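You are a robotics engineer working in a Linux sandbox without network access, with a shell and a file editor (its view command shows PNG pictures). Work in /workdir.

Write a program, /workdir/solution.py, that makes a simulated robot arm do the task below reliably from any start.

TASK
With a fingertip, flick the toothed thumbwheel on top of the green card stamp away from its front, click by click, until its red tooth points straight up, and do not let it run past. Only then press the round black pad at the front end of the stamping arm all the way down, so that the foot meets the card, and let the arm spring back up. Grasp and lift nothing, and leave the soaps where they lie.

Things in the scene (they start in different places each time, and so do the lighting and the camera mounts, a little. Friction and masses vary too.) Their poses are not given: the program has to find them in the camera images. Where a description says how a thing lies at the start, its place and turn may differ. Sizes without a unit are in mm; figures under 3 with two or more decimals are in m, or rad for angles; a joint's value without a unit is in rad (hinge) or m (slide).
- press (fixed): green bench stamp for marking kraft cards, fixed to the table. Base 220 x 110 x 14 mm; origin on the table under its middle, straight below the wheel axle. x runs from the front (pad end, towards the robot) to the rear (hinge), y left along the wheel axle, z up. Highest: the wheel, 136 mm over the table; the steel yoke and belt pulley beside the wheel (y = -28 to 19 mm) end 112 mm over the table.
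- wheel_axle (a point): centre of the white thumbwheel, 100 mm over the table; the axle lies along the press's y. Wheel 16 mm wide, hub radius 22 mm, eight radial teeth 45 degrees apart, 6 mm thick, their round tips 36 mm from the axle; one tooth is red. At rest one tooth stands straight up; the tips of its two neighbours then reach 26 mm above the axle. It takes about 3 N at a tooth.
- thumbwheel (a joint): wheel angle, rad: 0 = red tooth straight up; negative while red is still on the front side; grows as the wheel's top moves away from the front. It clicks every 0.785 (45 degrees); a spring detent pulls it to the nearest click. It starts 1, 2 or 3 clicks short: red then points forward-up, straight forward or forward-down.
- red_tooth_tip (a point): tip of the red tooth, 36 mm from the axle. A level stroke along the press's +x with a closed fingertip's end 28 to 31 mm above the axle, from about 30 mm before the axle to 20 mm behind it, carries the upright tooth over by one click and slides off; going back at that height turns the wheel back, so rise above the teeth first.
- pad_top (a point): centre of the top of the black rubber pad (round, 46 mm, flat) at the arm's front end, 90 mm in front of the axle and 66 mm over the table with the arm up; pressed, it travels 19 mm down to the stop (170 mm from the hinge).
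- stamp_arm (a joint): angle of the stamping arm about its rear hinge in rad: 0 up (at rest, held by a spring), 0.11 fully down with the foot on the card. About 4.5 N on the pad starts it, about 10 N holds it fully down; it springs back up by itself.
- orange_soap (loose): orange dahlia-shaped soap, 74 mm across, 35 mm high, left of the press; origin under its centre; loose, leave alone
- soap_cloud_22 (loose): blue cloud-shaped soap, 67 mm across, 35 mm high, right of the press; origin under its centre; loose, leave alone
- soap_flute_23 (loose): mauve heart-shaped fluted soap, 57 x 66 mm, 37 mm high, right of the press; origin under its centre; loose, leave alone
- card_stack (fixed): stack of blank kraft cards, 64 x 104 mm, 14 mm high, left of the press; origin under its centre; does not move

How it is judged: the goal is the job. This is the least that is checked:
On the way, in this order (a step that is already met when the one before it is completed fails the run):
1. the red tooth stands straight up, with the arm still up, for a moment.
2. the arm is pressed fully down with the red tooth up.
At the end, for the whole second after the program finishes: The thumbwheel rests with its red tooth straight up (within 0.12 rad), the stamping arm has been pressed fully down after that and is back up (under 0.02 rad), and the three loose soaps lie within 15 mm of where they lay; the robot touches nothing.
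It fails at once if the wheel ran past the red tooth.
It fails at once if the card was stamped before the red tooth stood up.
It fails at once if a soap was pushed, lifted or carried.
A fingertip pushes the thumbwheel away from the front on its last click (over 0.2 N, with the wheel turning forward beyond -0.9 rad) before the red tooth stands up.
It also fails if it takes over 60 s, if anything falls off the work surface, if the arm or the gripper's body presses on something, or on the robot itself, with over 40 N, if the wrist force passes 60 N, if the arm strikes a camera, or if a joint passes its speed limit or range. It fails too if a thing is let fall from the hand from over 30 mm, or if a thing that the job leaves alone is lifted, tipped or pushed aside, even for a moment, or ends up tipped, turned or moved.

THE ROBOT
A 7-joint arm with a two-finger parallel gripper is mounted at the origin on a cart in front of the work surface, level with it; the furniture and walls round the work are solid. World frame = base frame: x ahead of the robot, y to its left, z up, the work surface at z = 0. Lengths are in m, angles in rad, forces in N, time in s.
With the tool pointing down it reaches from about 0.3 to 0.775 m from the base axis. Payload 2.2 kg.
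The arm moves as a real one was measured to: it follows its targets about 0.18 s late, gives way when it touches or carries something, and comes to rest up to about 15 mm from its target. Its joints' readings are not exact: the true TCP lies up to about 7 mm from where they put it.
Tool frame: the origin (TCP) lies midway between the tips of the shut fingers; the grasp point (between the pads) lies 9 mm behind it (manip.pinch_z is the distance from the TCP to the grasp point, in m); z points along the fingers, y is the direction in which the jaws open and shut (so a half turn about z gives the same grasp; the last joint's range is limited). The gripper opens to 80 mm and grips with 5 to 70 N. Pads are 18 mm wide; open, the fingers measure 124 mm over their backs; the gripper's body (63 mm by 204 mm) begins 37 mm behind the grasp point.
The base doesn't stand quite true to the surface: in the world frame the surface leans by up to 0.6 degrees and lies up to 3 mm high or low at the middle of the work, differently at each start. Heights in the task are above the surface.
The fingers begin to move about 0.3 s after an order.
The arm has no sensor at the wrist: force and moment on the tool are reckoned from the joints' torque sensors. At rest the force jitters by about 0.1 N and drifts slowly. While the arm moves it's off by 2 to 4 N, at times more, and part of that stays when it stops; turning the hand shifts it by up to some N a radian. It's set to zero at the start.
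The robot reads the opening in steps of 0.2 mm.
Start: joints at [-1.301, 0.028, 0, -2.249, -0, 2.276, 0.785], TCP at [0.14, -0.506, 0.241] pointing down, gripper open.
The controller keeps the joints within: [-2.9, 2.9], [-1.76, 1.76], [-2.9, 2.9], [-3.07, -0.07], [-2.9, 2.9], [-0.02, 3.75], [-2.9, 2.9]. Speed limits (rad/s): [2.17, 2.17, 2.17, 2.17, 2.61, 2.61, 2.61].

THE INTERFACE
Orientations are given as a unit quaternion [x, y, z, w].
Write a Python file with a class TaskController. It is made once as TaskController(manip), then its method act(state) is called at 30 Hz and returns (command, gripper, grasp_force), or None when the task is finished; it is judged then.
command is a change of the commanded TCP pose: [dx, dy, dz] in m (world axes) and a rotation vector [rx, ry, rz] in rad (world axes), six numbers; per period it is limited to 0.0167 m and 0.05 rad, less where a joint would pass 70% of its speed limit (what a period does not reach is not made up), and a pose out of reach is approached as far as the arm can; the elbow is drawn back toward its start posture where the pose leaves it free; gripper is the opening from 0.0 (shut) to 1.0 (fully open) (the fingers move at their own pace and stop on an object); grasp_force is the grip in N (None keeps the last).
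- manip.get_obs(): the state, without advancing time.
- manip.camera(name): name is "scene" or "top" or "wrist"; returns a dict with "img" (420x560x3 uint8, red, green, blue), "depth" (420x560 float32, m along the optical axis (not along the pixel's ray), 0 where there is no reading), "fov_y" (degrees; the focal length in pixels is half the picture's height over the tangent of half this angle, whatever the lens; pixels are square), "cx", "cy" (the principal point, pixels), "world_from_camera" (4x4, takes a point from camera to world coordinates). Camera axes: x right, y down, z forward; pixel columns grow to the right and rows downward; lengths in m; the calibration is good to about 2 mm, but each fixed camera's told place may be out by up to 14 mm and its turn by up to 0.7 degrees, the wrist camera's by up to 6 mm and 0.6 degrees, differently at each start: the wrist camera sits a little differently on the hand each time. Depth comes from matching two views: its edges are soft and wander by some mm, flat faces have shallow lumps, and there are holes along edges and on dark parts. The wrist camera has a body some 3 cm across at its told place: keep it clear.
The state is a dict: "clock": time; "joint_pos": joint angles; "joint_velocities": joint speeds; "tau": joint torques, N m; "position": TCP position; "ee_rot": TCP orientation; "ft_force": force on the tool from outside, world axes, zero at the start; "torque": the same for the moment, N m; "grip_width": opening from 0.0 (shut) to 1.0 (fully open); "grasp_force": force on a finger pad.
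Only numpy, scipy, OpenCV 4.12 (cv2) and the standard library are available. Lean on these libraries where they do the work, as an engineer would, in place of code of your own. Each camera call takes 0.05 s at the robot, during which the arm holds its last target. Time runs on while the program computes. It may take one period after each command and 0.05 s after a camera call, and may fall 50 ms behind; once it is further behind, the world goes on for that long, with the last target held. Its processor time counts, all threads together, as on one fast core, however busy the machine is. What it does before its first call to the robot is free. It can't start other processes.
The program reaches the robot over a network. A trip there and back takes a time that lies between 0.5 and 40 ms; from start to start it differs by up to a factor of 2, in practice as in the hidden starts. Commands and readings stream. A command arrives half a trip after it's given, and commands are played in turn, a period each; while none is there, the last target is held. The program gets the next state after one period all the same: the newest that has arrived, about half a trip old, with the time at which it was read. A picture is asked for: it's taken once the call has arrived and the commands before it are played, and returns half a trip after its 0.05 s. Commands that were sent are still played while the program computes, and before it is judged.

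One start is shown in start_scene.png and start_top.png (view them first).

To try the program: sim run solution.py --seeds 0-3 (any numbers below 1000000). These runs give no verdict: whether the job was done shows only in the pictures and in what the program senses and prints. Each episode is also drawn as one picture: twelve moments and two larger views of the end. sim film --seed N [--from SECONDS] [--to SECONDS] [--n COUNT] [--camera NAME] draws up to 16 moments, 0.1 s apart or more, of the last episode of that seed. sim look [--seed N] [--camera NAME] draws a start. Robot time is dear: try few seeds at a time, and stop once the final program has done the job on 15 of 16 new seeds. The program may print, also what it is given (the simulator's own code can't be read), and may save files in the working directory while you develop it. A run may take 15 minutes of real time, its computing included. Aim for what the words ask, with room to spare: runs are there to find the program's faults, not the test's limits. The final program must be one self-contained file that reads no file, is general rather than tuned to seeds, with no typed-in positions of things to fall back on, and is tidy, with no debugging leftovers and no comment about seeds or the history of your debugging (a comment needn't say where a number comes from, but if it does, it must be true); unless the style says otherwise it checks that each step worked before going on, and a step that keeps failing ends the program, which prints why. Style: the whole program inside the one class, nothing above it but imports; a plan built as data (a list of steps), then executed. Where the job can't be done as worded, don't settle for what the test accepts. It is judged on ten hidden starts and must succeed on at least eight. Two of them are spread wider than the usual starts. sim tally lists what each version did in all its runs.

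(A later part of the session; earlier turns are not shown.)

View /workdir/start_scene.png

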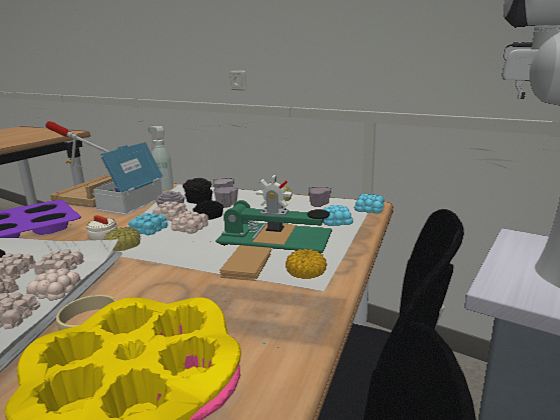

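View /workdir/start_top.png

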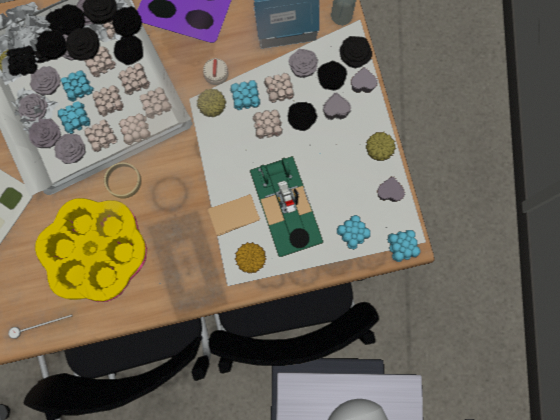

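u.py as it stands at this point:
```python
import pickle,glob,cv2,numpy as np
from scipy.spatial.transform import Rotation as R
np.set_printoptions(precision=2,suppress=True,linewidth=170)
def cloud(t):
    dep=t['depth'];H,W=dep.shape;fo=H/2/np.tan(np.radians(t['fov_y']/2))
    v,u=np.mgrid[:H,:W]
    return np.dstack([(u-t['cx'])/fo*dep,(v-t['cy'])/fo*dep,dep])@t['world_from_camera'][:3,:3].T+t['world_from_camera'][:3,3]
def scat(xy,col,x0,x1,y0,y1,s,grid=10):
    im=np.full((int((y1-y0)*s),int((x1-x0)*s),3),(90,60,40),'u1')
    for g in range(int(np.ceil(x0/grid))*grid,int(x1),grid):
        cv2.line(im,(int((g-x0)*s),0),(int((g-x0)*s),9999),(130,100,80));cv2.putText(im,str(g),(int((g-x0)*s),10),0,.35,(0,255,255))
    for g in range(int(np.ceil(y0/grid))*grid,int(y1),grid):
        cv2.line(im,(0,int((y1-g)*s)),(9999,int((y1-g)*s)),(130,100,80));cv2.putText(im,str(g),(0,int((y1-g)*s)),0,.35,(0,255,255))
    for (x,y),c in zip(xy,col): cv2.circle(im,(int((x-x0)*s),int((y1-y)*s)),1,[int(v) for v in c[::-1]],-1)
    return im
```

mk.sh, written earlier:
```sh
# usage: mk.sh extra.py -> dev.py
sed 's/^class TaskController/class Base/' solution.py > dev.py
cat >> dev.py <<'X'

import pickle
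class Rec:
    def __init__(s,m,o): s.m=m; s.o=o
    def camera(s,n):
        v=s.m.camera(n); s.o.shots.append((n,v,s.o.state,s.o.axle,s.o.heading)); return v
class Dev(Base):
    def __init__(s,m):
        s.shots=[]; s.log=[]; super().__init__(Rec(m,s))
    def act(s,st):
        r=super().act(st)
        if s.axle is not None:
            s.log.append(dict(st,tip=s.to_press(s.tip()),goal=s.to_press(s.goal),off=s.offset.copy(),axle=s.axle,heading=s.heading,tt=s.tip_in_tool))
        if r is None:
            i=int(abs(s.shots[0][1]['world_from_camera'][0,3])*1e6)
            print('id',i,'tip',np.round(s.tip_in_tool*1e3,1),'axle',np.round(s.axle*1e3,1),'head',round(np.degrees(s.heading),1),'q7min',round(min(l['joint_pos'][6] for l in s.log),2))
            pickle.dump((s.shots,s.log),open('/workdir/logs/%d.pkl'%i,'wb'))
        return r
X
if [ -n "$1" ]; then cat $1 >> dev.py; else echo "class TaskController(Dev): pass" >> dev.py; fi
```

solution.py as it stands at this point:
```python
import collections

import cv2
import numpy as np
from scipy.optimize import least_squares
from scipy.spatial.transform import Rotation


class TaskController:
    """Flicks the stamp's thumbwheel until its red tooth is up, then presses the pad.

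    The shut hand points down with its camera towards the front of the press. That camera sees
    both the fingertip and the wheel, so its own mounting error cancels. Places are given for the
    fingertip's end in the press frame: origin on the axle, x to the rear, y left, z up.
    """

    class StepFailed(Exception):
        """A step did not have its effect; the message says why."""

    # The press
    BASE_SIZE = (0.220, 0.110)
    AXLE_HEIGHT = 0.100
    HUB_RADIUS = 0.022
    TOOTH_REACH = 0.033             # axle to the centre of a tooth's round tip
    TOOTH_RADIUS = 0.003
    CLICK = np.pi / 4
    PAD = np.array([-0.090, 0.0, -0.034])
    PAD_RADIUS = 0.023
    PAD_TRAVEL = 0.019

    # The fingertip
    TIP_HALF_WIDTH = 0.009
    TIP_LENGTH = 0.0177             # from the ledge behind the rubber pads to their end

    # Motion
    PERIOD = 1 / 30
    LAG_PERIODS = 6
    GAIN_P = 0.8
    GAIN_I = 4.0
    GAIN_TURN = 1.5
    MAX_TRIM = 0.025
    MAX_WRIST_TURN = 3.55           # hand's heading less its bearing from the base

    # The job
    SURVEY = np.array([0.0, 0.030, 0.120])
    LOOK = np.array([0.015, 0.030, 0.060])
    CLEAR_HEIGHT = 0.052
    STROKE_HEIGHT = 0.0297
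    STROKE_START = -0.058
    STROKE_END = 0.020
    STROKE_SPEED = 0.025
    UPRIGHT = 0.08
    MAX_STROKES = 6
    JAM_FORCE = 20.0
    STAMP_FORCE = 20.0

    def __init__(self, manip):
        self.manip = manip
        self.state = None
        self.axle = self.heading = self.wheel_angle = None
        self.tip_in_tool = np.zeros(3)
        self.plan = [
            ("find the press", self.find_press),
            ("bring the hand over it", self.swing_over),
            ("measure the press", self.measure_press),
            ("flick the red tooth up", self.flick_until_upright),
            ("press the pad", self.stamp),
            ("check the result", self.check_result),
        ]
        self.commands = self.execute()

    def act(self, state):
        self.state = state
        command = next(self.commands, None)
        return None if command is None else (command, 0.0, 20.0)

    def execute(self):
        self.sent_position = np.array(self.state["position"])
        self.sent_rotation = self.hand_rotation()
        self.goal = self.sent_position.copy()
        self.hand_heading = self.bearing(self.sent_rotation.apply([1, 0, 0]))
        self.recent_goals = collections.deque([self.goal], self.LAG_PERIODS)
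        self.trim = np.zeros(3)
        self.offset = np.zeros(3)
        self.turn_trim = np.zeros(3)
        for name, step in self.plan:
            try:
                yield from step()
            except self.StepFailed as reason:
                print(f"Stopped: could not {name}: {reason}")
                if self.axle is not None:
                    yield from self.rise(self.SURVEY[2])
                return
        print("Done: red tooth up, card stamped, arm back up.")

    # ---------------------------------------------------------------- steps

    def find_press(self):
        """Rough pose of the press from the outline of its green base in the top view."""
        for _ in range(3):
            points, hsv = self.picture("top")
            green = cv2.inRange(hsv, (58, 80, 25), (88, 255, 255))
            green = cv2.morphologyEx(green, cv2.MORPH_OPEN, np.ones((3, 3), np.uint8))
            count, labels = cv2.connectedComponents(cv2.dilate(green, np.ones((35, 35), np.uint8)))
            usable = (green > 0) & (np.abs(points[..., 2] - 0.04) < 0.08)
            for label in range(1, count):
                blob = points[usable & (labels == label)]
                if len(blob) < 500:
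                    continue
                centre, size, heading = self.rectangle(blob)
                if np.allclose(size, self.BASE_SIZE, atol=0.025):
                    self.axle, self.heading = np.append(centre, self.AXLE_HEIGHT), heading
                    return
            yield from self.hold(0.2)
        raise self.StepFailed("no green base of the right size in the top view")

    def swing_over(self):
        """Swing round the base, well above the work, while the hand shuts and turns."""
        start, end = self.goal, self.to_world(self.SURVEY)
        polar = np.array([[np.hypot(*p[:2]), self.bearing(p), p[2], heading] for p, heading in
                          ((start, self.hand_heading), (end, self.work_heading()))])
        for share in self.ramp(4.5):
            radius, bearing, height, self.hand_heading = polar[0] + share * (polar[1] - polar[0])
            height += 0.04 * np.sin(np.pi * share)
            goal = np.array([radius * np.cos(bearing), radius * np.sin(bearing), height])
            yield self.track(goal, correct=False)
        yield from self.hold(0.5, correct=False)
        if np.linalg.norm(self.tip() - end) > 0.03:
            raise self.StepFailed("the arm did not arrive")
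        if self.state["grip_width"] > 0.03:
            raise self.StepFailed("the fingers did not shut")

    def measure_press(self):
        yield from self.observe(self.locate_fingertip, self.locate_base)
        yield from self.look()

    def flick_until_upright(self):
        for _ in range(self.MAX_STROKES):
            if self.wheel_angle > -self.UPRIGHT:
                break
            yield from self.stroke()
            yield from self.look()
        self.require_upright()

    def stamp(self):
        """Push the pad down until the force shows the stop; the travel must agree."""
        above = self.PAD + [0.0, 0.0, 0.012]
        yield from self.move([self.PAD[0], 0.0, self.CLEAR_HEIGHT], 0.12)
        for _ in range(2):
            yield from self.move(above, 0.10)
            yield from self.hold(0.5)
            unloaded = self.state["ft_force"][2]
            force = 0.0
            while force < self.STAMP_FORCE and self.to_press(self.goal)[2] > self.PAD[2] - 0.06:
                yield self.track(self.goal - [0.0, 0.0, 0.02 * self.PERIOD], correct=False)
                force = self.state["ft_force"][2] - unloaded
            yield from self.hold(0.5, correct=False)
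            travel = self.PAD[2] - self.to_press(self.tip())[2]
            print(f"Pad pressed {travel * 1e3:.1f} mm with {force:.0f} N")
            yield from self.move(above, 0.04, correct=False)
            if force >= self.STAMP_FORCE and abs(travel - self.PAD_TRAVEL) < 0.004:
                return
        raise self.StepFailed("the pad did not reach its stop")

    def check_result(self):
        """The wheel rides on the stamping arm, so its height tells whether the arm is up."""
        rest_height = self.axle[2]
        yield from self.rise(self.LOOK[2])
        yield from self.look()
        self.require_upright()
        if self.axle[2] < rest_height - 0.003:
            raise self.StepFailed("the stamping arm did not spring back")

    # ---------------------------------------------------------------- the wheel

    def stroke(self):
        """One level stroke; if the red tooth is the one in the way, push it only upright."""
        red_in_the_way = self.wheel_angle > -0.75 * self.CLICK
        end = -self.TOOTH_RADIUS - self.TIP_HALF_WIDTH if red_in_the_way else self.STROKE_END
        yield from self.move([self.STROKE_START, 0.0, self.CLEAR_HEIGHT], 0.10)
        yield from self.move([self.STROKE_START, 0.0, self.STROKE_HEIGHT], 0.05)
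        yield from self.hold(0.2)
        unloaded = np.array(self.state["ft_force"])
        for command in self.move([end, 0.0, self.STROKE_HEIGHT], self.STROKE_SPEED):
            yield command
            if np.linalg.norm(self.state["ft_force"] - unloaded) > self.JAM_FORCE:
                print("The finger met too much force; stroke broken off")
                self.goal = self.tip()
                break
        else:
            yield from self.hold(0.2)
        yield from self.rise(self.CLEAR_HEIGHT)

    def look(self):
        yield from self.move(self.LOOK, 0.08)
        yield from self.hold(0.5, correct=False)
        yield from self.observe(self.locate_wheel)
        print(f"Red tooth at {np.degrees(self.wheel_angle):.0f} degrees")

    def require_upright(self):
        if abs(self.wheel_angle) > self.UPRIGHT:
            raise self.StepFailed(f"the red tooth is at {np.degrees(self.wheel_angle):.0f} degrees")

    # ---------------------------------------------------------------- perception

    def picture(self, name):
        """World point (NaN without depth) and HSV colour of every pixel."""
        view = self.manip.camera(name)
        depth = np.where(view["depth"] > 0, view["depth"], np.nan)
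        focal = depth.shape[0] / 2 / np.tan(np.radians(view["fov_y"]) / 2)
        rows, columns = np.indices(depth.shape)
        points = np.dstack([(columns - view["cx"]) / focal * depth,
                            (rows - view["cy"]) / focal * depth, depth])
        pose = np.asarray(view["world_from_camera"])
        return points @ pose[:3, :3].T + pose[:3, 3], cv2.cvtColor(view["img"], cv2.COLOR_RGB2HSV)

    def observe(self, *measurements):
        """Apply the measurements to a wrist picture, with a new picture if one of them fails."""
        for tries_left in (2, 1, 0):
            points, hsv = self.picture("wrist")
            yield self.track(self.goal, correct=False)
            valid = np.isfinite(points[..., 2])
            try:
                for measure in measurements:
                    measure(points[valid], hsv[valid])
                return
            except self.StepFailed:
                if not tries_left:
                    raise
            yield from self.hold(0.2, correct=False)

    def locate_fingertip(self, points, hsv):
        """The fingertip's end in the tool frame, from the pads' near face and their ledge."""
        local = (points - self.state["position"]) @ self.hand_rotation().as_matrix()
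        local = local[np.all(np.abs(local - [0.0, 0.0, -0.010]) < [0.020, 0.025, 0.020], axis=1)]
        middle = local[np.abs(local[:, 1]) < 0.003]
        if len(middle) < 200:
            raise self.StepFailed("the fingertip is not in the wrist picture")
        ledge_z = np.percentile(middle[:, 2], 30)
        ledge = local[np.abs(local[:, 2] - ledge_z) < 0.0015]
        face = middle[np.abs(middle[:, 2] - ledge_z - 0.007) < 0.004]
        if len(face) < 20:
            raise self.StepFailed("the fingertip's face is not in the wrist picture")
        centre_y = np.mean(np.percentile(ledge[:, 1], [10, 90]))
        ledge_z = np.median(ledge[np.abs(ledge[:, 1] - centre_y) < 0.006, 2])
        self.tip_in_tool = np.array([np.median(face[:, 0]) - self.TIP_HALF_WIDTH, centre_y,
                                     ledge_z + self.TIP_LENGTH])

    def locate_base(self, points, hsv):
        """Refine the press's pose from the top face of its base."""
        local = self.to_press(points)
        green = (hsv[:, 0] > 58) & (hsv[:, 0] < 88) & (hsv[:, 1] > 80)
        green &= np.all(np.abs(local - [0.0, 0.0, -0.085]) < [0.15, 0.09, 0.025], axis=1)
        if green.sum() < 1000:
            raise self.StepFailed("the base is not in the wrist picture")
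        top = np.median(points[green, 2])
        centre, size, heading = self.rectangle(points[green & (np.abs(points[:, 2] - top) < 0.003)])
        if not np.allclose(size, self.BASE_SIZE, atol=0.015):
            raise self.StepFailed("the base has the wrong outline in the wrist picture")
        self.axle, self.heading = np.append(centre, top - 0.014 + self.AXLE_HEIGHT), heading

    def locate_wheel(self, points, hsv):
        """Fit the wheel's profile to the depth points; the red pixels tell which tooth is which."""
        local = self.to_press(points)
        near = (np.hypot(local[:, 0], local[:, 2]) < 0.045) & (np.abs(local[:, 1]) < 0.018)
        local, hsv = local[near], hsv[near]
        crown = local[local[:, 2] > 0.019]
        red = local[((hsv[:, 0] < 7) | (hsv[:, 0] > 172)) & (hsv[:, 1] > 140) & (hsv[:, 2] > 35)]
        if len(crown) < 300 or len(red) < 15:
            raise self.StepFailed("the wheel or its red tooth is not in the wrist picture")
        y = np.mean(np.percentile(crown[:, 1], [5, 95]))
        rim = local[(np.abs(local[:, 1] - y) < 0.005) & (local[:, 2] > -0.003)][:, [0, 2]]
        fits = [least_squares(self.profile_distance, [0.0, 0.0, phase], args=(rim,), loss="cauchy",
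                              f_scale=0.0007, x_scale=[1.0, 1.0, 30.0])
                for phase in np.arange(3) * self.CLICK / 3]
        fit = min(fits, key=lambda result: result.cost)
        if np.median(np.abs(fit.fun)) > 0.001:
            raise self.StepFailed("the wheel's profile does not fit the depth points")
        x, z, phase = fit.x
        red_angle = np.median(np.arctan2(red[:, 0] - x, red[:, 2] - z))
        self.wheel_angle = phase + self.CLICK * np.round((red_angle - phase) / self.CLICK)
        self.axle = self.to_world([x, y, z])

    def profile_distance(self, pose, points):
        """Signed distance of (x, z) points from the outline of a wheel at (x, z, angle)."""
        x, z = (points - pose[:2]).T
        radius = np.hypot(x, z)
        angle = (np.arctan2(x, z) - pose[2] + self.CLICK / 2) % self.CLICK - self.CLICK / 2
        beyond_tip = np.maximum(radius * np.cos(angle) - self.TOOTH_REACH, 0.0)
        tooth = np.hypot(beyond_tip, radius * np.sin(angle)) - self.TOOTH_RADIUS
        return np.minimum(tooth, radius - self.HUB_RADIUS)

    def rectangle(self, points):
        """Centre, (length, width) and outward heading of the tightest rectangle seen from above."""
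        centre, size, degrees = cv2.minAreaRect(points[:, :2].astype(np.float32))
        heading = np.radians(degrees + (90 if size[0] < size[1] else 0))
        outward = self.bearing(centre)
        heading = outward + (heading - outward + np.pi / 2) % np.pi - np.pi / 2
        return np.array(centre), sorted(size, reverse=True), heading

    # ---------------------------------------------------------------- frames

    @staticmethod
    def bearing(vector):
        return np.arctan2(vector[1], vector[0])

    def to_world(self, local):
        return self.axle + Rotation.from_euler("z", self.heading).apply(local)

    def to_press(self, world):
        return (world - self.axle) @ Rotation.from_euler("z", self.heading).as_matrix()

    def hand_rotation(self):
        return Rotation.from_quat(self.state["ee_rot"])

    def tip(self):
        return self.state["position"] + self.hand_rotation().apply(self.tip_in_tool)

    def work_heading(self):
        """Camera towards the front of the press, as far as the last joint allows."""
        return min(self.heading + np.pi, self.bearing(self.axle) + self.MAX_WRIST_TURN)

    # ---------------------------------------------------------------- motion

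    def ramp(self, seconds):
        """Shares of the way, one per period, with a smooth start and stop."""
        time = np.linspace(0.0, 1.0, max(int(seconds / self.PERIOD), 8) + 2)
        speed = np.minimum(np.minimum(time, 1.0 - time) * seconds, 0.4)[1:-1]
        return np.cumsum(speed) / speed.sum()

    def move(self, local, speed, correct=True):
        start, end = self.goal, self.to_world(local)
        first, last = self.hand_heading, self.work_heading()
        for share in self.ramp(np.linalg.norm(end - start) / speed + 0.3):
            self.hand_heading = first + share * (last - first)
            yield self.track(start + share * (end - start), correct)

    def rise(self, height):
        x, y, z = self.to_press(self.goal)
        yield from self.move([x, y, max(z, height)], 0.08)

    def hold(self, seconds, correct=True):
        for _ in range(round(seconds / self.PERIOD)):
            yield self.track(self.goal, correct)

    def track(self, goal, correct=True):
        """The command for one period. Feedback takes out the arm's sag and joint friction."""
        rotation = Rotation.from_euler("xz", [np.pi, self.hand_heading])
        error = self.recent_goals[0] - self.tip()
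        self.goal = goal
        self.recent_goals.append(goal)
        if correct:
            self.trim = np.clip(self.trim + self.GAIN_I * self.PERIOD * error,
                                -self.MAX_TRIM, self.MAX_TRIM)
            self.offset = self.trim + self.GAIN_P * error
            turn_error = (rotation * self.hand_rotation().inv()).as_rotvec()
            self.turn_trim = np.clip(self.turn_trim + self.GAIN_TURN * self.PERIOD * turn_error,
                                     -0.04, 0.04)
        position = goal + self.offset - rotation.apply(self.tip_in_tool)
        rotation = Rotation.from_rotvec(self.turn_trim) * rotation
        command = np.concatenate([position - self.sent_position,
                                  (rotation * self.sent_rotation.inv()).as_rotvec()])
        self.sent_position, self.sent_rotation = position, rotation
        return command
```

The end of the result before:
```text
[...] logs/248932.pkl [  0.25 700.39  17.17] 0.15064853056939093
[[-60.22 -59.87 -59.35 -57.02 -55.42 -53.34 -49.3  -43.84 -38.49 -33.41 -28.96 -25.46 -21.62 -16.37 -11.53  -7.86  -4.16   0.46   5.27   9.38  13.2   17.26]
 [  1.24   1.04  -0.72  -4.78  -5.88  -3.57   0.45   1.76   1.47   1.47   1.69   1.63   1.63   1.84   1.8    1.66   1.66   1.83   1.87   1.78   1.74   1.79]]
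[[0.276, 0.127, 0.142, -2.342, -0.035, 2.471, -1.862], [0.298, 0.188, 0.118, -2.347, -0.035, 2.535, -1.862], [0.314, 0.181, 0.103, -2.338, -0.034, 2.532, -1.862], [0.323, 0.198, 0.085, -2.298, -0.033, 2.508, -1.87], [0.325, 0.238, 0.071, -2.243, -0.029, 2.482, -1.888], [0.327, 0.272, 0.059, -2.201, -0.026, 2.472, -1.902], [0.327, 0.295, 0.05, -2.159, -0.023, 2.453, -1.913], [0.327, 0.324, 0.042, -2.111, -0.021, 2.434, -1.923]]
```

```bash
cd /workdir; python3 - <<'E'
s=open('solution.py').read()
s=s.replace('''    LAG_PERIODS = 6
    GAIN_P = 0.8
    GAIN_I = 4.0
    GAIN_TURN = 1.5
    MAX_TRIM = 0.025
''','''    LAG_PERIODS = 9                 # from a command to the reading that shows it
    TRIM_RATE = 0.18                # share of the remaining offset taken up per period
    TURN_TRIM_RATE = 0.06
    MAX_TRIM = 0.025
    MAX_TURN_TRIM = 0.04
''')
s=s.replace('''        self.recent_goals = collections.deque([self.goal], self.LAG_PERIODS)
''','''        self.sent = collections.deque([(self.goal, self.hand_rotation())], self.LAG_PERIODS)
''').replace("        self.offset = np.zeros(3)\n","").replace('''        self.sent_position = np.array(self.state["position"])
        self.sent_rotation = self.hand_rotation()
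        self.goal = self.sent_position.copy()
        self.hand_heading = self.bearing(self.sent_rotation.apply([1, 0, 0]))
''','''        self.goal = np.array(self.state["position"])
        self.hand_heading = self.bearing(self.hand_rotation().apply([1, 0, 0]))
''')
s=s[:s.index("    def track(")]+'''    def track(self, goal, correct=True):
        """The command for one period.

        Joint friction and load leave the arm short of its targets. That offset is measured
        against the target sent one lag ago, and added to the new target as a trim.
        """
        self.goal = goal
        if correct:
            due_position, due_rotation = self.sent[0]
            offset = due_position - self.state["position"]
            turn_offset = (due_rotation * self.hand_rotation().inv()).as_rotvec()
            self.trim = np.clip(self.trim + self.TRIM_RATE * (offset - self.trim),
                                -self.MAX_TRIM, self.MAX_TRIM)
            self.turn_trim = np.clip(
                self.turn_trim + self.TURN_TRIM_RATE * (turn_offset - self.turn_trim),
                -self.MAX_TURN_TRIM, self.MAX_TURN_TRIM)
        pointing_down = Rotation.from_euler("xz", [np.pi, self.hand_heading])
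        position = goal + self.trim - pointing_down.apply(self.tip_in_tool)
        rotation = Rotation.from_rotvec(self.turn_trim) * pointing_down
        last_position, last_rotation = self.sent[-1]
        self.sent.append((position, rotation))
        return np.concatenate([position - last_position,
                               (rotation * last_rotation.inv()).as_rotvec()])
'''
s=s.replace("STROKE_START = -0.058","STROKE_START = -0.085").replace("STROKE_SPEED = 0.025","STROKE_SPEED = 0.030")
open('solution.py','w').write(s)
E
sed -i 's/s.offset/s.trim/' mk.sh; sh mk.sh; rm logs/*; sim run dev.py --seeds 0-2
cat > tr.py <<'E'
from u import *
import sys
shots,log=pickle.load(open('logs/%s.pkl'%sys.argv[1],'rb'))
for l in log[::int(sys.argv[4])]:
    if float(sys.argv[2])<l['clock']<float(sys.argv[3]): print('%.2f'%l['clock'],(l['goal']*1e3).round(1),(l['tip']*1e3).round(1),(l['off']*1e3).round(1),l['ft_force'].round(1))
E
python3 tr.py 247836 7 30 4
```

```text
seed 0: ran (27.12 s, 0.07 s of it while the program computed)
  peaks (forces smoothed over 0.04 s; joint_speed as a share of its limit): {'wrist_N': 17.87, 'joint_speed': 0.24}
  printed:
    Red tooth at -46 degrees
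    Red tooth at -1 degrees
    Pad pressed 19.4 mm with 21 N
    Red tooth at -1 degrees
    Done: red tooth up, card stamped, arm back up.
    id 247836 tip [-4.   2.7 -3.7] axle [471.6 240.3 109.9] head -3.4 q7min -1.84
seed 1: ran (36.36 s, 0.13 s of it while the program computed)
  peaks (forces smoothed over 0.04 s; joint_speed as a share of its limit): {'wrist_N': 23.98, 'joint_speed': 0.24}
  printed:
    Red tooth at -113 degrees
    Red tooth at -46 degrees
    Red tooth at -1 degrees
    Pad pressed 18.5 mm with 20 N
    Red tooth at -1 degrees
    Done: red tooth up, card stamped, arm back up.
    id 248932 tip [-3.4 -3.7 -2.1] axle [533.9 204.6 104.3] head -2.9 q7min -1.95
seed 2: ran (36.38 s, 0.07 s of it while the program computed)
  peaks (forces smoothed over 0.04 s; joint_speed as a share of its limit): {'wrist_N': 22.42, 'joint_speed': 0.23}
  printed:
    Red tooth at -91 degrees
    Red tooth at -46 degrees
    Red tooth at -1 degrees
    Pad pressed 18.9 mm with 20 N
    Red tooth at -1 degrees
    Done: red tooth up, card stamped, arm back up.
    id 228264 tip [-5.8  0.8 -0.3] axle [563.5  97.7 102. ] head -21.8 q7min -1.82
seed 0 drawn, picture: /workdir/pics/film_15_0.png
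seed 1 drawn, picture: /workdir/pics/film_15_1.png
seed 2 drawn, picture: /workdir/pics/film_15_2.png
3 run
7.02 [ 5.3 24.1 59.1] [13.2 25.2 60.4] [3.8 1.1 0.2] [  3.5 -10.3  -1.2]
7.15 [-7.5 20.7 58.1] [12.8 25.8 60.2] [4.6 1.4 0.1] [  3.3 -10.6  -0.1]
7.28 [-21.3  17.   57. ] [10.  27.  58.5] [3.5 0.5 0.3] [  6.8 -11.1  -0.8]
7.42 [-35.2  13.3  55.9] [ 1.6 26.2 53.8] [ 1.2 -1.   2. ] [  5.2 -12.5  -1.5]
7.55 [-49.1   9.6  54.8] [-11.7  23.1  50.8] [-0.7 -2.4  4.3] [ 5.9 -9.3 -1.5]
7.68 [-63.    5.9  53.7] [-27.   18.7  51.3] [-2.  -3.5  5.5] [  5.5 -10.6  -1.3]
7.82 [-74.8   2.7  52.8] [-42.6  13.7  53.3] [-2.8 -4.3  5.6] [  5.7 -13.4  -0.7]
7.95 [-82.2   0.8  52.2] [-57.7   8.6  54.3] [-3.1 -4.6  5.4] [  3.7 -11.3  -0.8]
8.08 [-85.  -0.  52.] [-70.1   4.1  54.1] [-3.9 -4.7  5. ] [ 5.8 -9.8 -1.1]
8.22 [-85.   -0.   50.3] [-78.    0.9  53.7] [-4.8 -4.5  4.6] [  4.  -11.3  -0.3]
8.35 [-85.   -0.   45.9] [-81.6  -1.   53. ] [-5.7 -4.   4.3] [  4.3 -12.6   0.8]
8.48 [-85.   0.  39.] [-83.1  -1.8  51.2] [-6.2 -3.4  4.4] [  5.7 -11.9   0.1]
8.62 [-85.    0.   33.2] [-84.9  -2.7  48.8] [-6.  -2.5  3.9] [  5.  -12.2  -1. ]
8.75 [-85.    0.   30.2] [-86.6  -3.2  45.2] [-5.3 -1.5  2.3] [  5.5 -10.5  -1. ]
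8.88 [-85.    0.   29.7] [-87.3  -2.9  40.4] [-4.5 -0.8  0.2] [  4.6 -10.2  -0.8]
9.02 [-85.    0.   29.7] [-87.4  -2.6  35.5] [-3.8 -0.1 -1. ] [  2.6 -12.7  -0.7]
9.15 [-84.2  -0.   29.7] [-87.6  -2.6  32.1] [-3.   0.7 -1.5] [  4.  -11.5  -0.6]
9.28 [-82.    0.   29.7] [-87.6  -2.7  30.6] [-2.2  1.5 -1.6] [  4.  -11.8   1.4]
9.42 [-78.4  -0.   29.7] [-87.2  -3.1  30.2] [-1.4  2.3 -1.7] [  4.3 -11.8  -0.1]
9.55 [-74.3  -0.   29.7] [-86.   -3.6  30.3] [-0.3  3.4 -1.9] [  4.  -12.   -0.9]
9.68 [-70.3  -0.   29.7] [-82.3  -3.   30.7] [ 0.6  4.2 -2.2] [  3.5 -13.8  -0.8]
9.82 [-66.2   0.   29.7] [-77.4  -1.8  30.8] [ 1.1  4.5 -2.5] [  5.  -12.1   0.4]
9.95 [-62.1   0.   29.7] [-72.4  -0.6  30.2] [ 1.4  4.6 -2.6] [  4.  -13.1   0.8]
10.08 [-58.    0.   29.7] [-67.7   0.3  29.4] [ 1.4  4.4 -2.4] [  3.7 -10.   -0.7]
10.22 [-53.9   0.   29.7] [-63.2   0.9  28.9] [ 1.4  4.  -2.1] [  4.3 -12.6  -1.7]
10.35 [-49.8   0.   29.7] [-59.3   1.1  28.9] [ 1.5  3.6 -1.9] [  3.6 -12.5  -0.3]
10.48 [-45.8  -0.   29.7] [-55.4   1.2  29.3] [ 1.6  3.2 -1.8] [ 4.  -9.6 -1.5]
10.62 [-41.7  -0.   29.7] [-51.4   1.2  29.7] [ 1.8  2.8 -1.8] [  3.8 -11.1  -0.3]
10.75 [-37.6  -0.   29.7] [-47.3   0.9  29.9] [ 1.9  2.6 -1.9] [  3.2 -11.2  -0.3]
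10.88 [-33.5  -0.   29.7] [-43.2   0.8  29.9] [ 2.1  2.3 -1.9] [  3.3 -10.4   0.4]
11.02 [-29.4   0.   29.7] [-39.1   0.7  29.8] [ 2.2  2.1 -1.9] [  4.4 -11.5  -2.5]
11.15 [-25.4   0.   29.7] [-35.    0.7  29.7] [ 2.3  1.9 -1.9] [  2.7 -12.1  -2.3]
11.28 [-21.3  -0.   29.7] [-30.9   0.7  29.7] [ 2.5  1.6 -1.9] [  2.1 -11.9  -2.6]
11.42 [-17.2  -0.   29.7] [-26.9   0.7  29.7] [ 2.6  1.4 -1.9] [  3.3 -11.5  -2. ]
11.55 [-13.1  -0.   29.7] [-22.8   0.7  29.7] [ 2.7  1.2 -1.9] [  4.  -10.3  -1.6]
11.68 [-9.  -0.  29.7] [-18.7   0.7  29.8] [ 2.9  0.9 -2. ] [  4.4 -11.3  -0.8]
11.82 [-4.9 -0.  29.7] [-14.7   0.8  29.7] [ 3.   0.7 -2. ] [  5.1 -11.   -1.8]
11.95 [-0.9  0.  29.7] [-12.5   0.8  29.9] [ 3.7  0.4 -2. ] [  3.9 -11.4  -1.5]
12.08 [ 3.2  0.  29.7] [-11.3   0.7  29.9] [ 5.8  0.1 -2.1] [  0.4 -11.5  -0.1]
12.22 [ 7.3 -0.  29.7] [-10.1   0.6  29.9] [ 8.3 -0.2 -2.2] [ -3.  -11.3   0.3]
12.35 [11.4 -0.  29.7] [-7.8  0.6 30. ] [11.6 -0.6 -2.3] [ -2.2 -10.   -0.1]
12.48 [15.4 -0.  29.7] [ 0.6  0.4 28.9] [13.  -0.7 -2.1] [  4.5 -10.9  -1.2]
12.62 [18.2 -0.  29.7] [12.  -0.1 28.6] [11.6 -0.6 -1.5] [  3.7 -11.4  -1.3]
12.75 [19.7 -0.  29.7] [21.4 -0.8 29.7] [ 9.  -0.1 -1.8] [  4.4 -10.1   0.1]
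12.88 [20.  -0.  29.7] [24.3 -0.6 29.8] [ 7.1  0.2 -1.8] [  5.3 -11.   -0.5]
13.02 [20.  -0.  29.7] [24.3 -0.6 29.5] [ 6.1  0.4 -1.6] [  5.8 -12.2  -0.6]
13.15 [20.  -0.  32.5] [24.3 -0.6 29.5] [ 4.8  0.7 -1.6] [  5.8 -11.8  -0.2]
13.28 [20.  -0.  39.6] [24.3 -0.6 29.5] [ 3.5  0.9 -1.6] [  5.2 -12.5  -0.4]
13.42 [20.  -0.  47.9] [24.3 -0.6 29.7] [ 2.2  1.1 -1.1] [  4.  -11.6  -0.6]
13.55 [20.  -0.  51.7] [24.6 -0.4 33.3] [0.9 1.4 0.5] [  4.3 -10.5  -2.3]
13.68 [19.7  1.6 52.4] [24.5 -0.2 40.6] [-0.5  1.5  2.4] [  4.5 -12.2  -1.7]
13.82 [18.7  7.6 54. ] [23.8  0.4 47.2] [-1.5  1.4  3.4] [  5.  -11.8  -1.4]
13.95 [17.  17.7 56.7] [22.2  2.7 51. ] [-2.2  0.7  3.4] [  2.  -11.1  -0.8]
14.08 [15.7 25.9 58.9] [19.3  8.4 53. ] [-2.1 -0.2  3.5] [  4.4 -11.7  -0.9]
14.22 [15.  29.7 59.9] [16.7 16.6 55.4] [-1.8 -0.6  3.8] [  3.9 -11.7  -1.3]
14.35 [15. 30. 60.] [15.1 23.1 57.9] [-1.7 -0.5  3.8] [  5.2 -11.3  -1.9]
14.48 [15. 30. 60.] [14.9 25.8 59.5] [-1.7 -0.5  3.8] [  5.1 -12.9  -1. ]
14.62 [15. 30. 60.] [15.  26.  59.8] [-1.7 -0.5  3.8] [  4.5 -13.2  -1.5]
14.75 [15. 30. 60.] [15.  26.  59.8] [-1.7 -0.5  3.8] [  4.4 -13.   -1.9]
14.96 [13.  29.3 59.7] [15.  25.9 59.6] [-1.6  1.4  3.9] [  4.7 -13.   -1.9]
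15.09 [ 5.3 27.1 59.1] [14.9 26.  59.6] [-1.5  2.6  4. ] [  4.3 -13.1  -0.9]
15.22 [-7.9 23.4 58.1] [13.8 27.3 59.5] [-1.3  2.9  4.1] [  4.5 -13.3  -0.3]
15.36 [-24.8  18.6  56.9] [10.1 29.  58.6] [-2.3  2.4  4.3] [  5.6 -12.2  -1.7]
15.49 [-41.7  13.7  55.6] [-1.5 27.1 56.2] [-3.4  1.5  5.1] [  4.7 -11.5  -0.2]
15.62 [-58.7   8.9  54.3] [-18.   23.1  55. ] [-3.9  0.6  5.8] [  7.5 -10.4  -1.7]
15.76 [-74.4   4.4  53.2] [-35.5  18.   54.9] [-4.6 -0.3  5.8] [ 6.  -9.7 -2.6]
15.89 [-84.8   1.5  52.4] [-53.2  12.3  54.8] [-4.9 -0.8  5.6] [  4.5 -10.   -1.3]
16.02 [-89.7   0.1  52. ] [-68.9   6.8  54.2] [-5.5 -1.   5.4] [  5.7 -12.4  -0.8]
16.16 [-90.   -0.   50.2] [-79.8   2.5  53.9] [-6.5 -1.1  4.9] [  4.4 -11.2  -2.2]
16.29 [-90.   -0.   43.4] [-85.4  -0.1  53.5] [-7.6 -0.8  4.4] [  4.  -11.   -0.3]
16.43 [-90.   -0.   31.8] [-87.9  -1.2  51.2] [-8.2 -0.4  4.5] [  4.5 -10.8  -1.6]
16.56 [-90.   -0.   16.9] [-90.5  -2.3  46.9] [-7.6  0.4  4.2] [  6.  -10.9  -0.4]
16.69 [-90.   -0.    1.8] [-92.6  -2.8  38. ] [-6.6  1.3  3. ] [  3.  -11.5  -0.6]
16.82 [-90.  -0. -11.] [-93.4  -2.4  23.8] [-5.5  1.8  2.1] [  5.8 -11.4   0.1]
16.96 [-90.   -0.  -18.9] [-93.9  -2.1   6.9] [-4.4  2.3  1.9] [  3.1 -13.2  -1.3]
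17.09 [-90.  -0. -22.] [-95.   -2.5  -7.9] [-2.7  3.   1.9] [  4.7 -10.5   0.5]
17.23 [-90.  -0. -22.] [-95.9  -2.9 -16.9] [-0.8  3.8  1.8] [  4.2 -12.2  -1.2]
17.36 [-90.  -0. -22.] [-95.6  -2.6 -19.6] [0.9 4.4 1. ] [  4.4 -12.9  -1.7]
17.49 [-90.  -0. -22.] [-93.9  -1.3 -18.8] [ 1.9  4.6 -0.1] [  3.6 -15.3  -2.5]
17.62 [-90.   -0.  -22.7] [-92.4  -0.3 -18.3] [ 2.3  4.6 -0.9] [  2.3 -13.4  -4.4]
17.76 [-90.   -0.  -25.3] [-91.8  -0.  -19.1] [ 2.3  4.6 -0.9] [  2.  -11.6  -2.8]
17.89 [-90.  -0. -28.] [-91.7  -0.1 -20.9] [ 2.3  4.6 -0.9] [  4.1 -10.7  -2.9]
18.02 [-90.   -0.  -30.7] [-91.8  -0.2 -23.4] [ 2.3  4.6 -0.9] [  6.2 -11.7   0.2]
18.16 [-90.   -0.  -33.3] [-91.9  -0.2 -26.3] [ 2.3  4.6 -0.9] [  5.8 -10.5  -0.9]
18.29 [-90.  -0. -36.] [-91.9  -0.2 -29. ] [ 2.3  4.6 -0.9] [  5.8 -12.3  -1.2]
18.43 [-90.   -0.  -38.7] [-91.9  -0.1 -31.7] [ 2.3  4.6 -0.9] [  4.4 -13.2  -0.1]
18.56 [-90.   -0.  -41.3] [-91.9  -0.1 -34.3] [ 2.3  4.6 -0.9] [  4.7 -12.3   0.9]
18.69 [-90.  -0. -44.] [-91.9  -0.1 -35.1] [ 2.3  4.6 -0.9] [  2.4 -13.1   4.3]
18.82 [-90.   -0.  -46.7] [-91.9  -0.1 -35.3] [ 2.3  4.6 -0.9] [  2.1 -13.1   4.4]
18.96 [-90.   -0.  -49.3] [-92.   -0.  -36.4] [ 2.3  4.6 -0.9] [  4.1 -14.8   4.5]
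19.09 [-90.  -0. -52.] [-92.2  -0.  -38.4] [ 2.3  4.6 -0.9] [  4.1 -14.3   5.2]
19.23 [-90.   -0.  -54.7] [-92.3   0.  -40.6] [ 2.3  4.6 -0.9] [  3.2 -11.7   5.8]
19.36 [-90.   -0.  -57.3] [-92.4   0.1 -42.5] [ 2.3  4.6 -0.9] [  0.5 -13.8   4.6]
19.49 [-90.  -0. -60.] [-92.5   0.1 -44.4] [ 2.3  4.6 -0.9] [  2.3 -12.6   6.5]
19.62 [-90.   -0.  -62.7] [-92.6   0.1 -46.2] [ 2.3  4.6 -0.9] [  3.6 -11.3   8.3]
19.76 [-90.   -0.  -65.3] [-92.6   0.1 -48. ] [ 2.3  4.6 -0.9] [  2.5 -12.1   9. ]
19.89 [-90.  -0. -68.] [-92.6   0.2 -49.9] [ 2.3  4.6 -0.9] [  1.8 -12.3   9. ]
20.02 [-90.   -0.  -70.7] [-92.6   0.2 -51.9] [ 2.3  4.6 -0.9] [  2.2 -12.1   9.9]
20.16 [-90.   -0.  -72.7] [-92.6   0.3 -53.4] [ 2.3  4.6 -0.9] [ -1.5 -13.4  16.3]
20.29 [-90.   -0.  -72.7] [-92.6   0.3 -53.4] [ 2.3  4.6 -0.9] [ -1.7 -13.8  16.2]
20.43 [-90.   -0.  -72.7] [-92.6   0.3 -53.4] [ 2.3  4.6 -0.9] [ -1.6 -14.   16.2]
20.56 [-90.   -0.  -72.7] [-92.6   0.3 -53.4] [ 2.3  4.6 -0.9] [ -1.5 -13.9  16.3]
20.69 [-90.   -0.  -72.3] [-92.6   0.3 -53.4] [ 2.3  4.6 -0.9] [ -1.4 -13.9  16.4]
20.82 [-90.   -0.  -70.1] [-92.6   0.3 -53.4] [ 2.3  4.6 -0.9] [ -1.5 -13.9  16.4]
20.96 [-90.  -0. -66.] [-92.6   0.3 -53.4] [ 2.3  4.6 -0.9] [ -1.5 -13.8  16.3]
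21.09 [-90.   -0.  -60.4] [-92.6   0.3 -53.4] [ 2.3  4.6 -0.9] [ -1.5 -13.9  16.1]
21.23 [-90.   -0.  -54.6] [-92.5   0.3 -53.2] [ 2.3  4.6 -0.9] [ -2.  -14.1  13.6]
21.36 [-90.   -0.  -48.8] [-92.5   0.3 -52.8] [ 2.3  4.6 -0.9] [ -0.8 -12.7  10.5]
21.49 [-90.  -0. -43.] [-92.5   0.3 -51. ] [ 2.3  4.6 -0.9] [ -1.3 -12.3   7.2]
21.62 [-90.   -0.  -37.2] [-92.4   0.3 -47.1] [ 2.3  4.6 -0.9] [ -0.5 -15.1   4.9]
21.76 [-90.   -0.  -31.4] [-92.2   0.2 -42.4] [ 2.3  4.6 -0.9] [  0.6 -12.5   5. ]
21.89 [-90.   -0.  -26.3] [-91.9   0.1 -37.9] [ 2.3  4.6 -0.9] [  0.2 -15.6   4.4]
22.02 [-90.   -0.  -23.2] [-90.9   0.6 -33.4] [ 2.3  4.6 -0.9] [  4.  -11.4  -0.9]
22.16 [-90.  -0. -22.] [-88.4   2.3 -30.7] [ 2.3  4.6 -0.9] [  4.3 -12.   -1.9]
22.29 [-90.   -0.  -19.6] [-87.5   3.  -29.6] [0.9 3.  1.9] [  4.  -10.8  -2.1]
22.43 [-90.   -0.  -13.2] [-87.6   2.7 -28.3] [0.2 2.4 3.8] [  5.1 -10.1  -2.1]
22.56 [-90.  -0.  -3.] [-87.6   2.3 -23.8] [-0.4  1.9  4.2] [  5.5 -12.8  -3.1]
22.69 [-90.   -0.    8.7] [-87.3   2.3 -15.4] [-1.4  1.2  4.1] [  5.  -11.5  -3.3]
22.82 [-90.   -0.   20.5] [-87.    2.4  -4.2] [-2.3  0.5  3.4] [ 4.7 -9.2 -1.5]
22.96 [-90.   -0.   32.2] [-86.9   2.4   8.2] [-3.3 -0.1  2.6] [  5.4 -13.   -1.5]
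23.09 [-90.   -0.   43.9] [-87.1   2.2  20.1] [-4.1 -0.7  1.9] [  5.3 -13.2  -1. ]
23.23 [-90.   -0.   53.2] [-87.7   1.7  31.3] [-4.8 -1.1  1.3] [  3.1 -10.   -0.2]
23.36 [-90.   -0.   58.5] [-88.5   1.1  41.9] [-5.2 -1.4  1.2] [  4.3 -11.5  -2.1]
23.49 [-89.8   0.1  60. ] [-89.1   0.5  50.4] [-5.4 -1.5  1.6] [  4.7 -10.1  -0.6]
23.62 [-86.5   1.   60. ] [-89.6   0.2  55.6] [-5.5 -1.5  2.3] [  4.3 -13.4  -3.1]
23.76 [-79.6   3.   60. ] [-89.6  -0.1  57.3] [-5.6 -1.5  3.2] [  3.9 -13.1  -1.4]
23.89 [-69.3   5.9  60. ] [-88.5  -0.7  57.8] [-5.3 -1.   3.9] [  4.  -12.8  -3.2]
24.02 [-58.2   9.1  60. ] [-84.1   0.1  61.3] [-4.3 -0.2  3.3] [  5.3 -11.6  -3. ]
24.16 [-47.2  12.2  60. ] [-76.1   2.9  65.8] [-3.   0.3  1. ] [  4.6 -11.9  -0.2]
24.29 [-36.1  15.4  60. ] [-65.8   6.9  67.1] [-1.4  0.5 -1.3] [  3.3 -13.4  -0.6]
24.43 [-25.1  18.6  60. ] [-54.6  11.3  65. ] [-0.1  0.3 -2.5] [  3.1 -12.5   0.4]
24.56 [-14.   21.7  60. ] [-42.7  15.5  62. ] [ 0.9 -0.2 -2.8] [ 3.8 -9.2 -0.5]
24.69 [-2.9 24.9 60. ] [-30.3  18.8  60.1] [ 1.5 -0.5 -2.6] [  1.9 -10.4  -0.8]
24.82 [ 6.7 27.6 60. ] [-17.9  21.5  59.6] [ 1.7 -0.7 -2.4] [  4.6 -12.2  -2.4]
24.96 [12.7 29.3 60. ] [-6.2 24.1 59.8] [ 1.8 -0.6 -2.4] [  4.2 -11.9  -1.6]
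25.09 [15. 30. 60.] [ 3.1 26.5 59.8] [ 2.4 -0.5 -2.4] [  4.3 -11.2  -1.7]
25.23 [15. 30. 60.] [ 9.1 28.4 59.2] [ 2.4 -0.5 -2.4] [  3.  -11.5  -2.1]
25.36 [15. 30. 60.] [12.  29.4 58.5] [ 2.4 -0.5 -2.4] [  4.2 -11.   -1.7]
25.49 [15. 30. 60.] [12.7 29.8 58.2] [ 2.4 -0.5 -2.4] [  4.7 -11.5  -0.2]
25.62 [15. 30. 60.] [12.9 29.9 58.3] [ 2.4 -0.5 -2.4] [  4.5 -11.8  -0. ]
```

```bash
cd /workdir; python3 - <<'E'
s=open('solution.py').read()
a=s.index("    def stroke(self):"); b=s.index("    def look(self):")
s=s[:a]+'''    def stroke(self):
        """One level stroke; if the red tooth is the one in the way, push it only upright.

        The long run-up lets the height settle. Among the teeth the trim along the stroke is
        frozen, or it would build up against the detent and make the finger lunge.
        """
        red_in_the_way = self.wheel_angle > -0.75 * self.CLICK
        end = self.NUDGE_END if red_in_the_way else self.STROKE_END
        yield from self.move([self.STROKE_START, 0.0, self.CLEAR_HEIGHT], 0.12)
        yield from self.move([self.STROKE_START, 0.0, self.STROKE_HEIGHT], 0.05)
        yield from self.hold(0.2)
        unloaded = np.array(self.state["ft_force"])
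        length = end - self.STROKE_START
        shares = np.append(self.ramp(length / self.STROKE_SPEED + 0.3), np.ones(self.LAG_PERIODS))
        for x in self.STROKE_START + shares * length:
            yield self.track(self.to_world([x, 0.0, self.STROKE_HEIGHT]),
                             self.ALL_AXES if x < self.TEETH_BEGIN else self.ACROSS_STROKE)
            if np.linalg.norm(self.state["ft_force"] - unloaded) > self.JAM_FORCE:
                print("The finger met too much force; stroke broken off")
                self.goal = self.tip()
                break
        yield from self.rise(self.CLEAR_HEIGHT)

'''+s[b:]
s=s.replace("correct=False","trimmed=self.NO_AXES").replace("correct=True","trimmed=ALL_AXES").replace(", correct)",", trimmed)")
s=s.replace('''        if correct:
''','''        if any(trimmed):
''').replace('''            self.trim = np.clip(self.trim + self.TRIM_RATE * (offset - self.trim),
                                -self.MAX_TRIM, self.MAX_TRIM)
''','''            axes = Rotation.from_euler("z", self.heading)
            change = axes.apply(axes.inv().apply(offset - self.trim) * trimmed)
            self.trim = np.clip(self.trim + self.TRIM_RATE * change, -self.MAX_TRIM, self.MAX_TRIM)
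''').replace("to the new target as a trim.\n","to the new target as a trim, which is\n        updated only along the press axes flagged in `trimmed`.\n")
s=s.replace('''    MAX_WRIST_TURN''','''    ALL_AXES, ACROSS_STROKE, NO_AXES = (1, 1, 1), (0, 1, 1), (0, 0, 0)
    MAX_WRIST_TURN''',1)
s=s.replace("    STROKE_START = -0.085\n","    STROKE_START = -0.080\n    TEETH_BEGIN = -0.020\n    NUDGE_END = -0.014              # just short of an upright tooth\n").replace("MAX_STROKES = 6","MAX_STROKES = 5").replace("    PAD_RADIUS = 0.023\n","")
open('solution.py','w').write(s)
E
cat > x2.py <<'E'
class TaskController(Dev):
    def __init__(s,m):
        super().__init__(m); s.plan.insert(3,('nudge',s.nudge))
    def nudge(s):
        s.wheel_angle=-.39
        yield from s.stroke(); yield from s.look()
E
sh mk.sh x2.py; sim run dev.py --seeds 1;  python3 tr.py 248932 10.5 13 3; python3 tr.py 248932 19 22 3; sh mk.sh; sim run dev.py --seeds 3-7
```

```text
seed 1: ran (42.35 s, 0.11 s of it while the program computed)
  peaks (forces smoothed over 0.04 s; joint_speed as a share of its limit): {'wrist_N': 21.83, 'joint_speed': 0.25}
  printed:
    Red tooth at -113 degrees
    Red tooth at -91 degrees
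    Red tooth at -46 degrees
    Red tooth at -1 degrees
    Pad pressed 18.3 mm with 20 N
    Red tooth at -1 degrees
    Done: red tooth up, card stamped, arm back up.
    id 248932 tip [-3.4 -3.7 -2.1] axle [533.9 204.6 104.3] head -2.9 q7min -1.94
seed 1 drawn, picture: /workdir/pics/film_16_1.png
1 run
10.52 [-39.2   0.   29.7] [-48.4   0.1  29.7] [ 2.1  3.3 -2. ] [-7.   5.3  1. ]
10.62 [-36.1   0.   29.7] [-45.3   0.1  29.9] [ 2.1  3.3 -2.1] [-6.8  3.9 -0.8]
10.72 [-33.   -0.   29.7] [-42.3   0.1  29.9] [ 2.1  3.3 -2.1] [-7.7  3.  -0.1]
10.82 [-29.9  -0.   29.7] [-39.3   0.   29.8] [ 2.1  3.3 -2.1] [-6.7  3.8  0.3]
10.92 [-26.8  -0.   29.7] [-36.2   0.   29.7] [ 2.2  3.3 -2.1] [-7.2  4.3 -0.8]
11.02 [-23.7  -0.   29.7] [-33.2   0.1  29.7] [ 2.2  3.2 -2.1] [-6.7  4.7 -0.4]
11.12 [-20.6  -0.   29.7] [-30.1   0.1  29.7] [ 2.2  3.2 -2.1] [-7.8  4.5 -1.7]
11.22 [-17.8  -0.   29.7] [-27.    0.2  29.7] [ 2.2  3.2 -2.1] [-8.6  2.3 -0.1]
11.32 [-15.8  -0.   29.7] [-24.5   0.2  29.8] [ 2.2  3.1 -2.1] [-9.5  2.3  1.2]
11.42 [-14.5  -0.   29.7] [-22.6   0.2  30.5] [ 2.2  3.1 -2.4] [-8.3  2.7  1.2]
11.52 [-14.    0.   29.7] [-20.2   0.2  31. ] [ 2.2  3.  -2.8] [-7.4  2.7  1. ]
11.62 [-14.   -0.   29.7] [-17.9   0.3  30.7] [ 2.2  2.9 -3. ] [-8.1  3.3 -0.5]
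11.72 [-14.   -0.   29.7] [-16.6   0.2  29.6] [ 2.2  2.9 -2.7] [-8.1  2.8 -0.8]
11.82 [-14.   -0.   29.7] [-15.9   0.2  28.5] [ 2.2  2.9 -2.3] [-8.6  2.6 -1.2]
11.92 [-14.   -0.   31.4] [-15.6   0.2  28.1] [ 3.   2.8 -1.9] [-8.1  2.1 -1.1]
12.02 [-14.   -0.   35.5] [-15.2   0.3  28.3] [ 3.2  2.7 -1.7] [-7.7  1.5 -0.9]
12.12 [-14.   -0.   42.1] [-14.4   0.5  29.2] [ 3.1  2.5 -1.7] [-7.7  1.9 -0.2]
12.22 [-14.   -0.   47.9] [-13.2   0.9  30.7] [ 2.7  2.3 -1.6] [-8.5  3.3 -1.2]
12.32 [-14.   -0.   51.2] [-13.    1.1  32.4] [ 2.5  2.1 -0.7] [-9.   2.6 -0.7]
12.42 [-13.8   0.2  52.1] [-12.5   1.4  35.7] [2.2 1.7 1.3] [-8.6  3.4  0.4]
12.52 [-12.1   1.9  52.5] [-11.    1.8  41.1] [1.3 1.3 3.1] [-8.4  4.4  2. ]
12.62 [-8.8  5.4 53.4] [-10.2   1.8  46.2] [0.2 1.  3.7] [-8.   5.1  1.1]
12.72 [-3.8 10.6 54.8] [-9.7  2.4 49.9] [-0.7  0.5  3.8] [-9.1  3.7  0.2]
12.82 [ 2.7 17.3 56.6] [-8.7  4.3 52.5] [-1.4 -0.   3.5] [-8.1  3.4 -1. ]
12.92 [ 8.3 23.1 58.2] [-7.   7.4 55.8] [-1.6 -0.4  2.8] [-7.3  2.7 -1.5]
19.10 [14.4 -0.  29.7] [-9.3 -0.3 30. ] [ 3.5  0.5 -2.6] [-17.7   0.9   3.5]
19.20 [17.  -0.  29.7] [-8.7 -0.3 30. ] [ 3.6  0.6 -2.6] [-16.3   0.9   2.5]
19.30 [18.7 -0.  29.7] [-3.  -0.3 30.3] [ 3.6  0.6 -2.9] [-9.9  4.1 -2.3]
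19.40 [19.7 -0.  29.7] [ 3.7 -0.5 29.4] [ 3.6  0.7 -2.7] [-8.1  2.1 -1.1]
19.50 [20.  -0.  29.7] [ 9.8 -0.6 28.8] [ 3.6  0.9 -2.3] [-8.6  2.5  1.2]
19.60 [20.  -0.  29.7] [14.2 -0.6 29. ] [ 3.6  1.  -2.2] [-8.3  3.4  0.4]
19.70 [20.  -0.  29.7] [16.2 -0.4 29.4] [ 3.6  1.1 -2.3] [-10.4   2.9   0.6]
19.80 [20. -0. 30.] [16.9 -0.1 29.7] [ 4.1  1.  -2.3] [-9.5  2.4 -0.5]
19.90 [20.  -0.  32.5] [17.1  0.  29.9] [ 5.2  0.9 -2.4] [-9.5  2.1 -1. ]
20.00 [20.  -0.  37.4] [17.4  0.2 30.2] [ 5.7  0.9 -2.5] [-9.2  2.4 -1.3]
20.10 [20.  -0.  44.3] [18.6  0.7 31.4] [ 5.6  0.6 -2.9] [-9.5  2.9 -2. ]
20.20 [20.  -0.  49.2] [20.7  1.6 33.3] [ 5.2  0.2 -3.2] [-9.   3.5  0.3]
20.30 [20.  -0.  51.7] [22.9  2.4 35.8] [ 4.3 -0.5 -2.5] [-8.4  3.  -2.5]
20.40 [19.9  0.8 52.2] [24.1  2.7 38.8] [ 3.1 -1.  -0.7] [-7.4  4.4 -2.1]
20.50 [19.3  4.1 53.1] [24.2  2.4 42.1] [ 2.2 -1.4  1.3] [-7.2  2.5 -0.9]
20.60 [18.4  9.8 54.6] [23.8  2.2 45.2] [ 1.5 -1.8  2.6] [-7.3  1.6  0.7]
20.70 [17.  17.7 56.7] [23.2  2.2 48.1] [ 0.8 -2.1  3. ] [-7.9  1.4  1.8]
20.80 [16.  24.3 58.5] [22.3  4.4 51. ] [ 0.1 -1.9  3.2] [-7.   0.7  0.8]
20.90 [15.3 28.4 59.6] [20.7  9.8 53.7] [-0.3 -1.8  3.3] [-6.9  2.  -1.7]
21.00 [15. 30. 60.] [18.6 16.7 56. ] [-0.5 -1.6  3.5] [-6.   3.3 -0.4]
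21.10 [15. 30. 60.] [16.9 22.5 57.5] [-0.5 -1.6  3.5] [-6.7  1.5 -0.7]
21.20 [15. 30. 60.] [16.  25.6 58.4] [-0.5 -1.6  3.5] [-4.7  2.5 -1.7]
21.30 [15. 30. 60.] [15.8 26.3 58.7] [-0.5 -1.6  3.5] [-6.2  3.2 -0.9]
21.40 [15. 30. 60.] [15.8 26.3 58.7] [-0.5 -1.6  3.5] [-6.3  2.7 -0.6]
21.50 [15. 30. 60.] [15.8 26.3 58.7] [-0.5 -1.6  3.5] [-6.7  2.8 -0.3]
21.68 [13.9 29.7 60. ] [15.7 26.4 58.7] [-0.6 -0.3  3.9] [-6.4  2.6 -0.1]
21.77 [ 9.5 28.3 59.6] [15.7 26.4 58.7] [-0.8  0.8  4.3] [-5.8  2.9 -0.2]
21.88 [ 2.  26.  58.9] [15.4 26.5 58.7] [-0.8  1.4  4.5] [-6.4  3.2  0.3]
21.98 [-8.8 22.5 58. ] [14.8 27.2 58.7] [-0.9  1.8  4.7] [-8.5  1.9 -2. ]
seed 3: ran (35.62 s, 0.07 s of it while the program computed)
  peaks (forces smoothed over 0.04 s; joint_speed as a share of its limit): {'wrist_N': 23.55, 'joint_speed': 0.29}
  printed:
    Red tooth at -92 degrees
    Red tooth at -47 degrees
    Red tooth at -2 degrees
    Pad pressed 20.6 mm with 20 N
    Red tooth at -2 degrees
    Done: red tooth up, card stamped, arm back up.
    id 231071 tip [-1.   0.8 -3.6] axle [546.5 110.8 104.7] head 13.3 q7min -2.4
seed 4: ran (35.93 s, 0.11 s of it while the program computed)
  peaks (forces smoothed over 0.04 s; joint_speed as a share of its limit): {'wrist_N': 25.01, 'joint_speed': 0.2}
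  printed:
    Red tooth at -91 degrees
    Red tooth at -46 degrees
    Red tooth at -1 degrees
    Pad pressed 18.5 mm with 20 N
    Red tooth at -1 degrees
    Done: red tooth up, card stamped, arm back up.
    id 249092 tip [-0.6  0.2  3.9] axle [484.4 148.9 101.5] head -34.0 q7min -1.49
seed 5: ran (35.66 s, 0.06 s of it while the program computed)
  peaks (forces smoothed over 0.04 s; joint_speed as a share of its limit): {'wrist_N': 23.78, 'joint_speed': 0.25}
  printed:
    Red tooth at -91 degrees
    Red tooth at -46 degrees
    Red tooth at -1 degrees
    Pad pressed 19.3 mm with 20 N
    Red tooth at -1 degrees
    Done: red tooth up, card stamped, arm back up.
    id 217165 tip [2.9 1.8 1.6] axle [537.4 199.8 100.7] head -1.9 q7min -1.98
seed 6: ran (43.17 s, 0.07 s of it while the program computed)
  peaks (forces smoothed over 0.04 s; joint_speed as a share of its limit): {'wrist_N': 23.8, 'joint_speed': 0.23}
  printed:
    Red tooth at -155 degrees
    Red tooth at -91 degrees
    Red tooth at -46 degrees
    Red tooth at -1 degrees
    Pad pressed 18.7 mm with 20 N
    Red tooth at -1 degrees
    Done: red tooth up, card stamped, arm back up.
    id 231338 tip [-1.1  2.4 -5.7] axle [514.8 163.3 110.9] head -20.5 q7min -1.71
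seed 7: ran (43.04 s, 0.09 s of it while the program computed)
  peaks (forces smoothed over 0.04 s; joint_speed as a share of its limit): {'wrist_N': 22.49, 'joint_speed': 0.23}
  printed:
    Red tooth at -137 degrees
    Red tooth at -92 degrees
    Red tooth at -47 degrees
    Red tooth at -2 degrees
    Pad pressed 19.4 mm with 20 N
    Red tooth at -2 degrees
    Done: red tooth up, card stamped, arm back up.
    id 229717 tip [-1.5 -1.6 -2.4] axle [454.9 221.8 106.6] head -6.7 q7min -1.8
seed 3 drawn, picture: /workdir/pics/film_21_3.png
seed 4 drawn, picture: /workdir/pics/film_21_4.png
seed 5 drawn, picture: /workdir/pics/film_21_5.png
seed 6 drawn, picture: /workdir/pics/film_21_6.png
seed 7 drawn, picture: /workdir/pics/film_21_7.png
5 run
```

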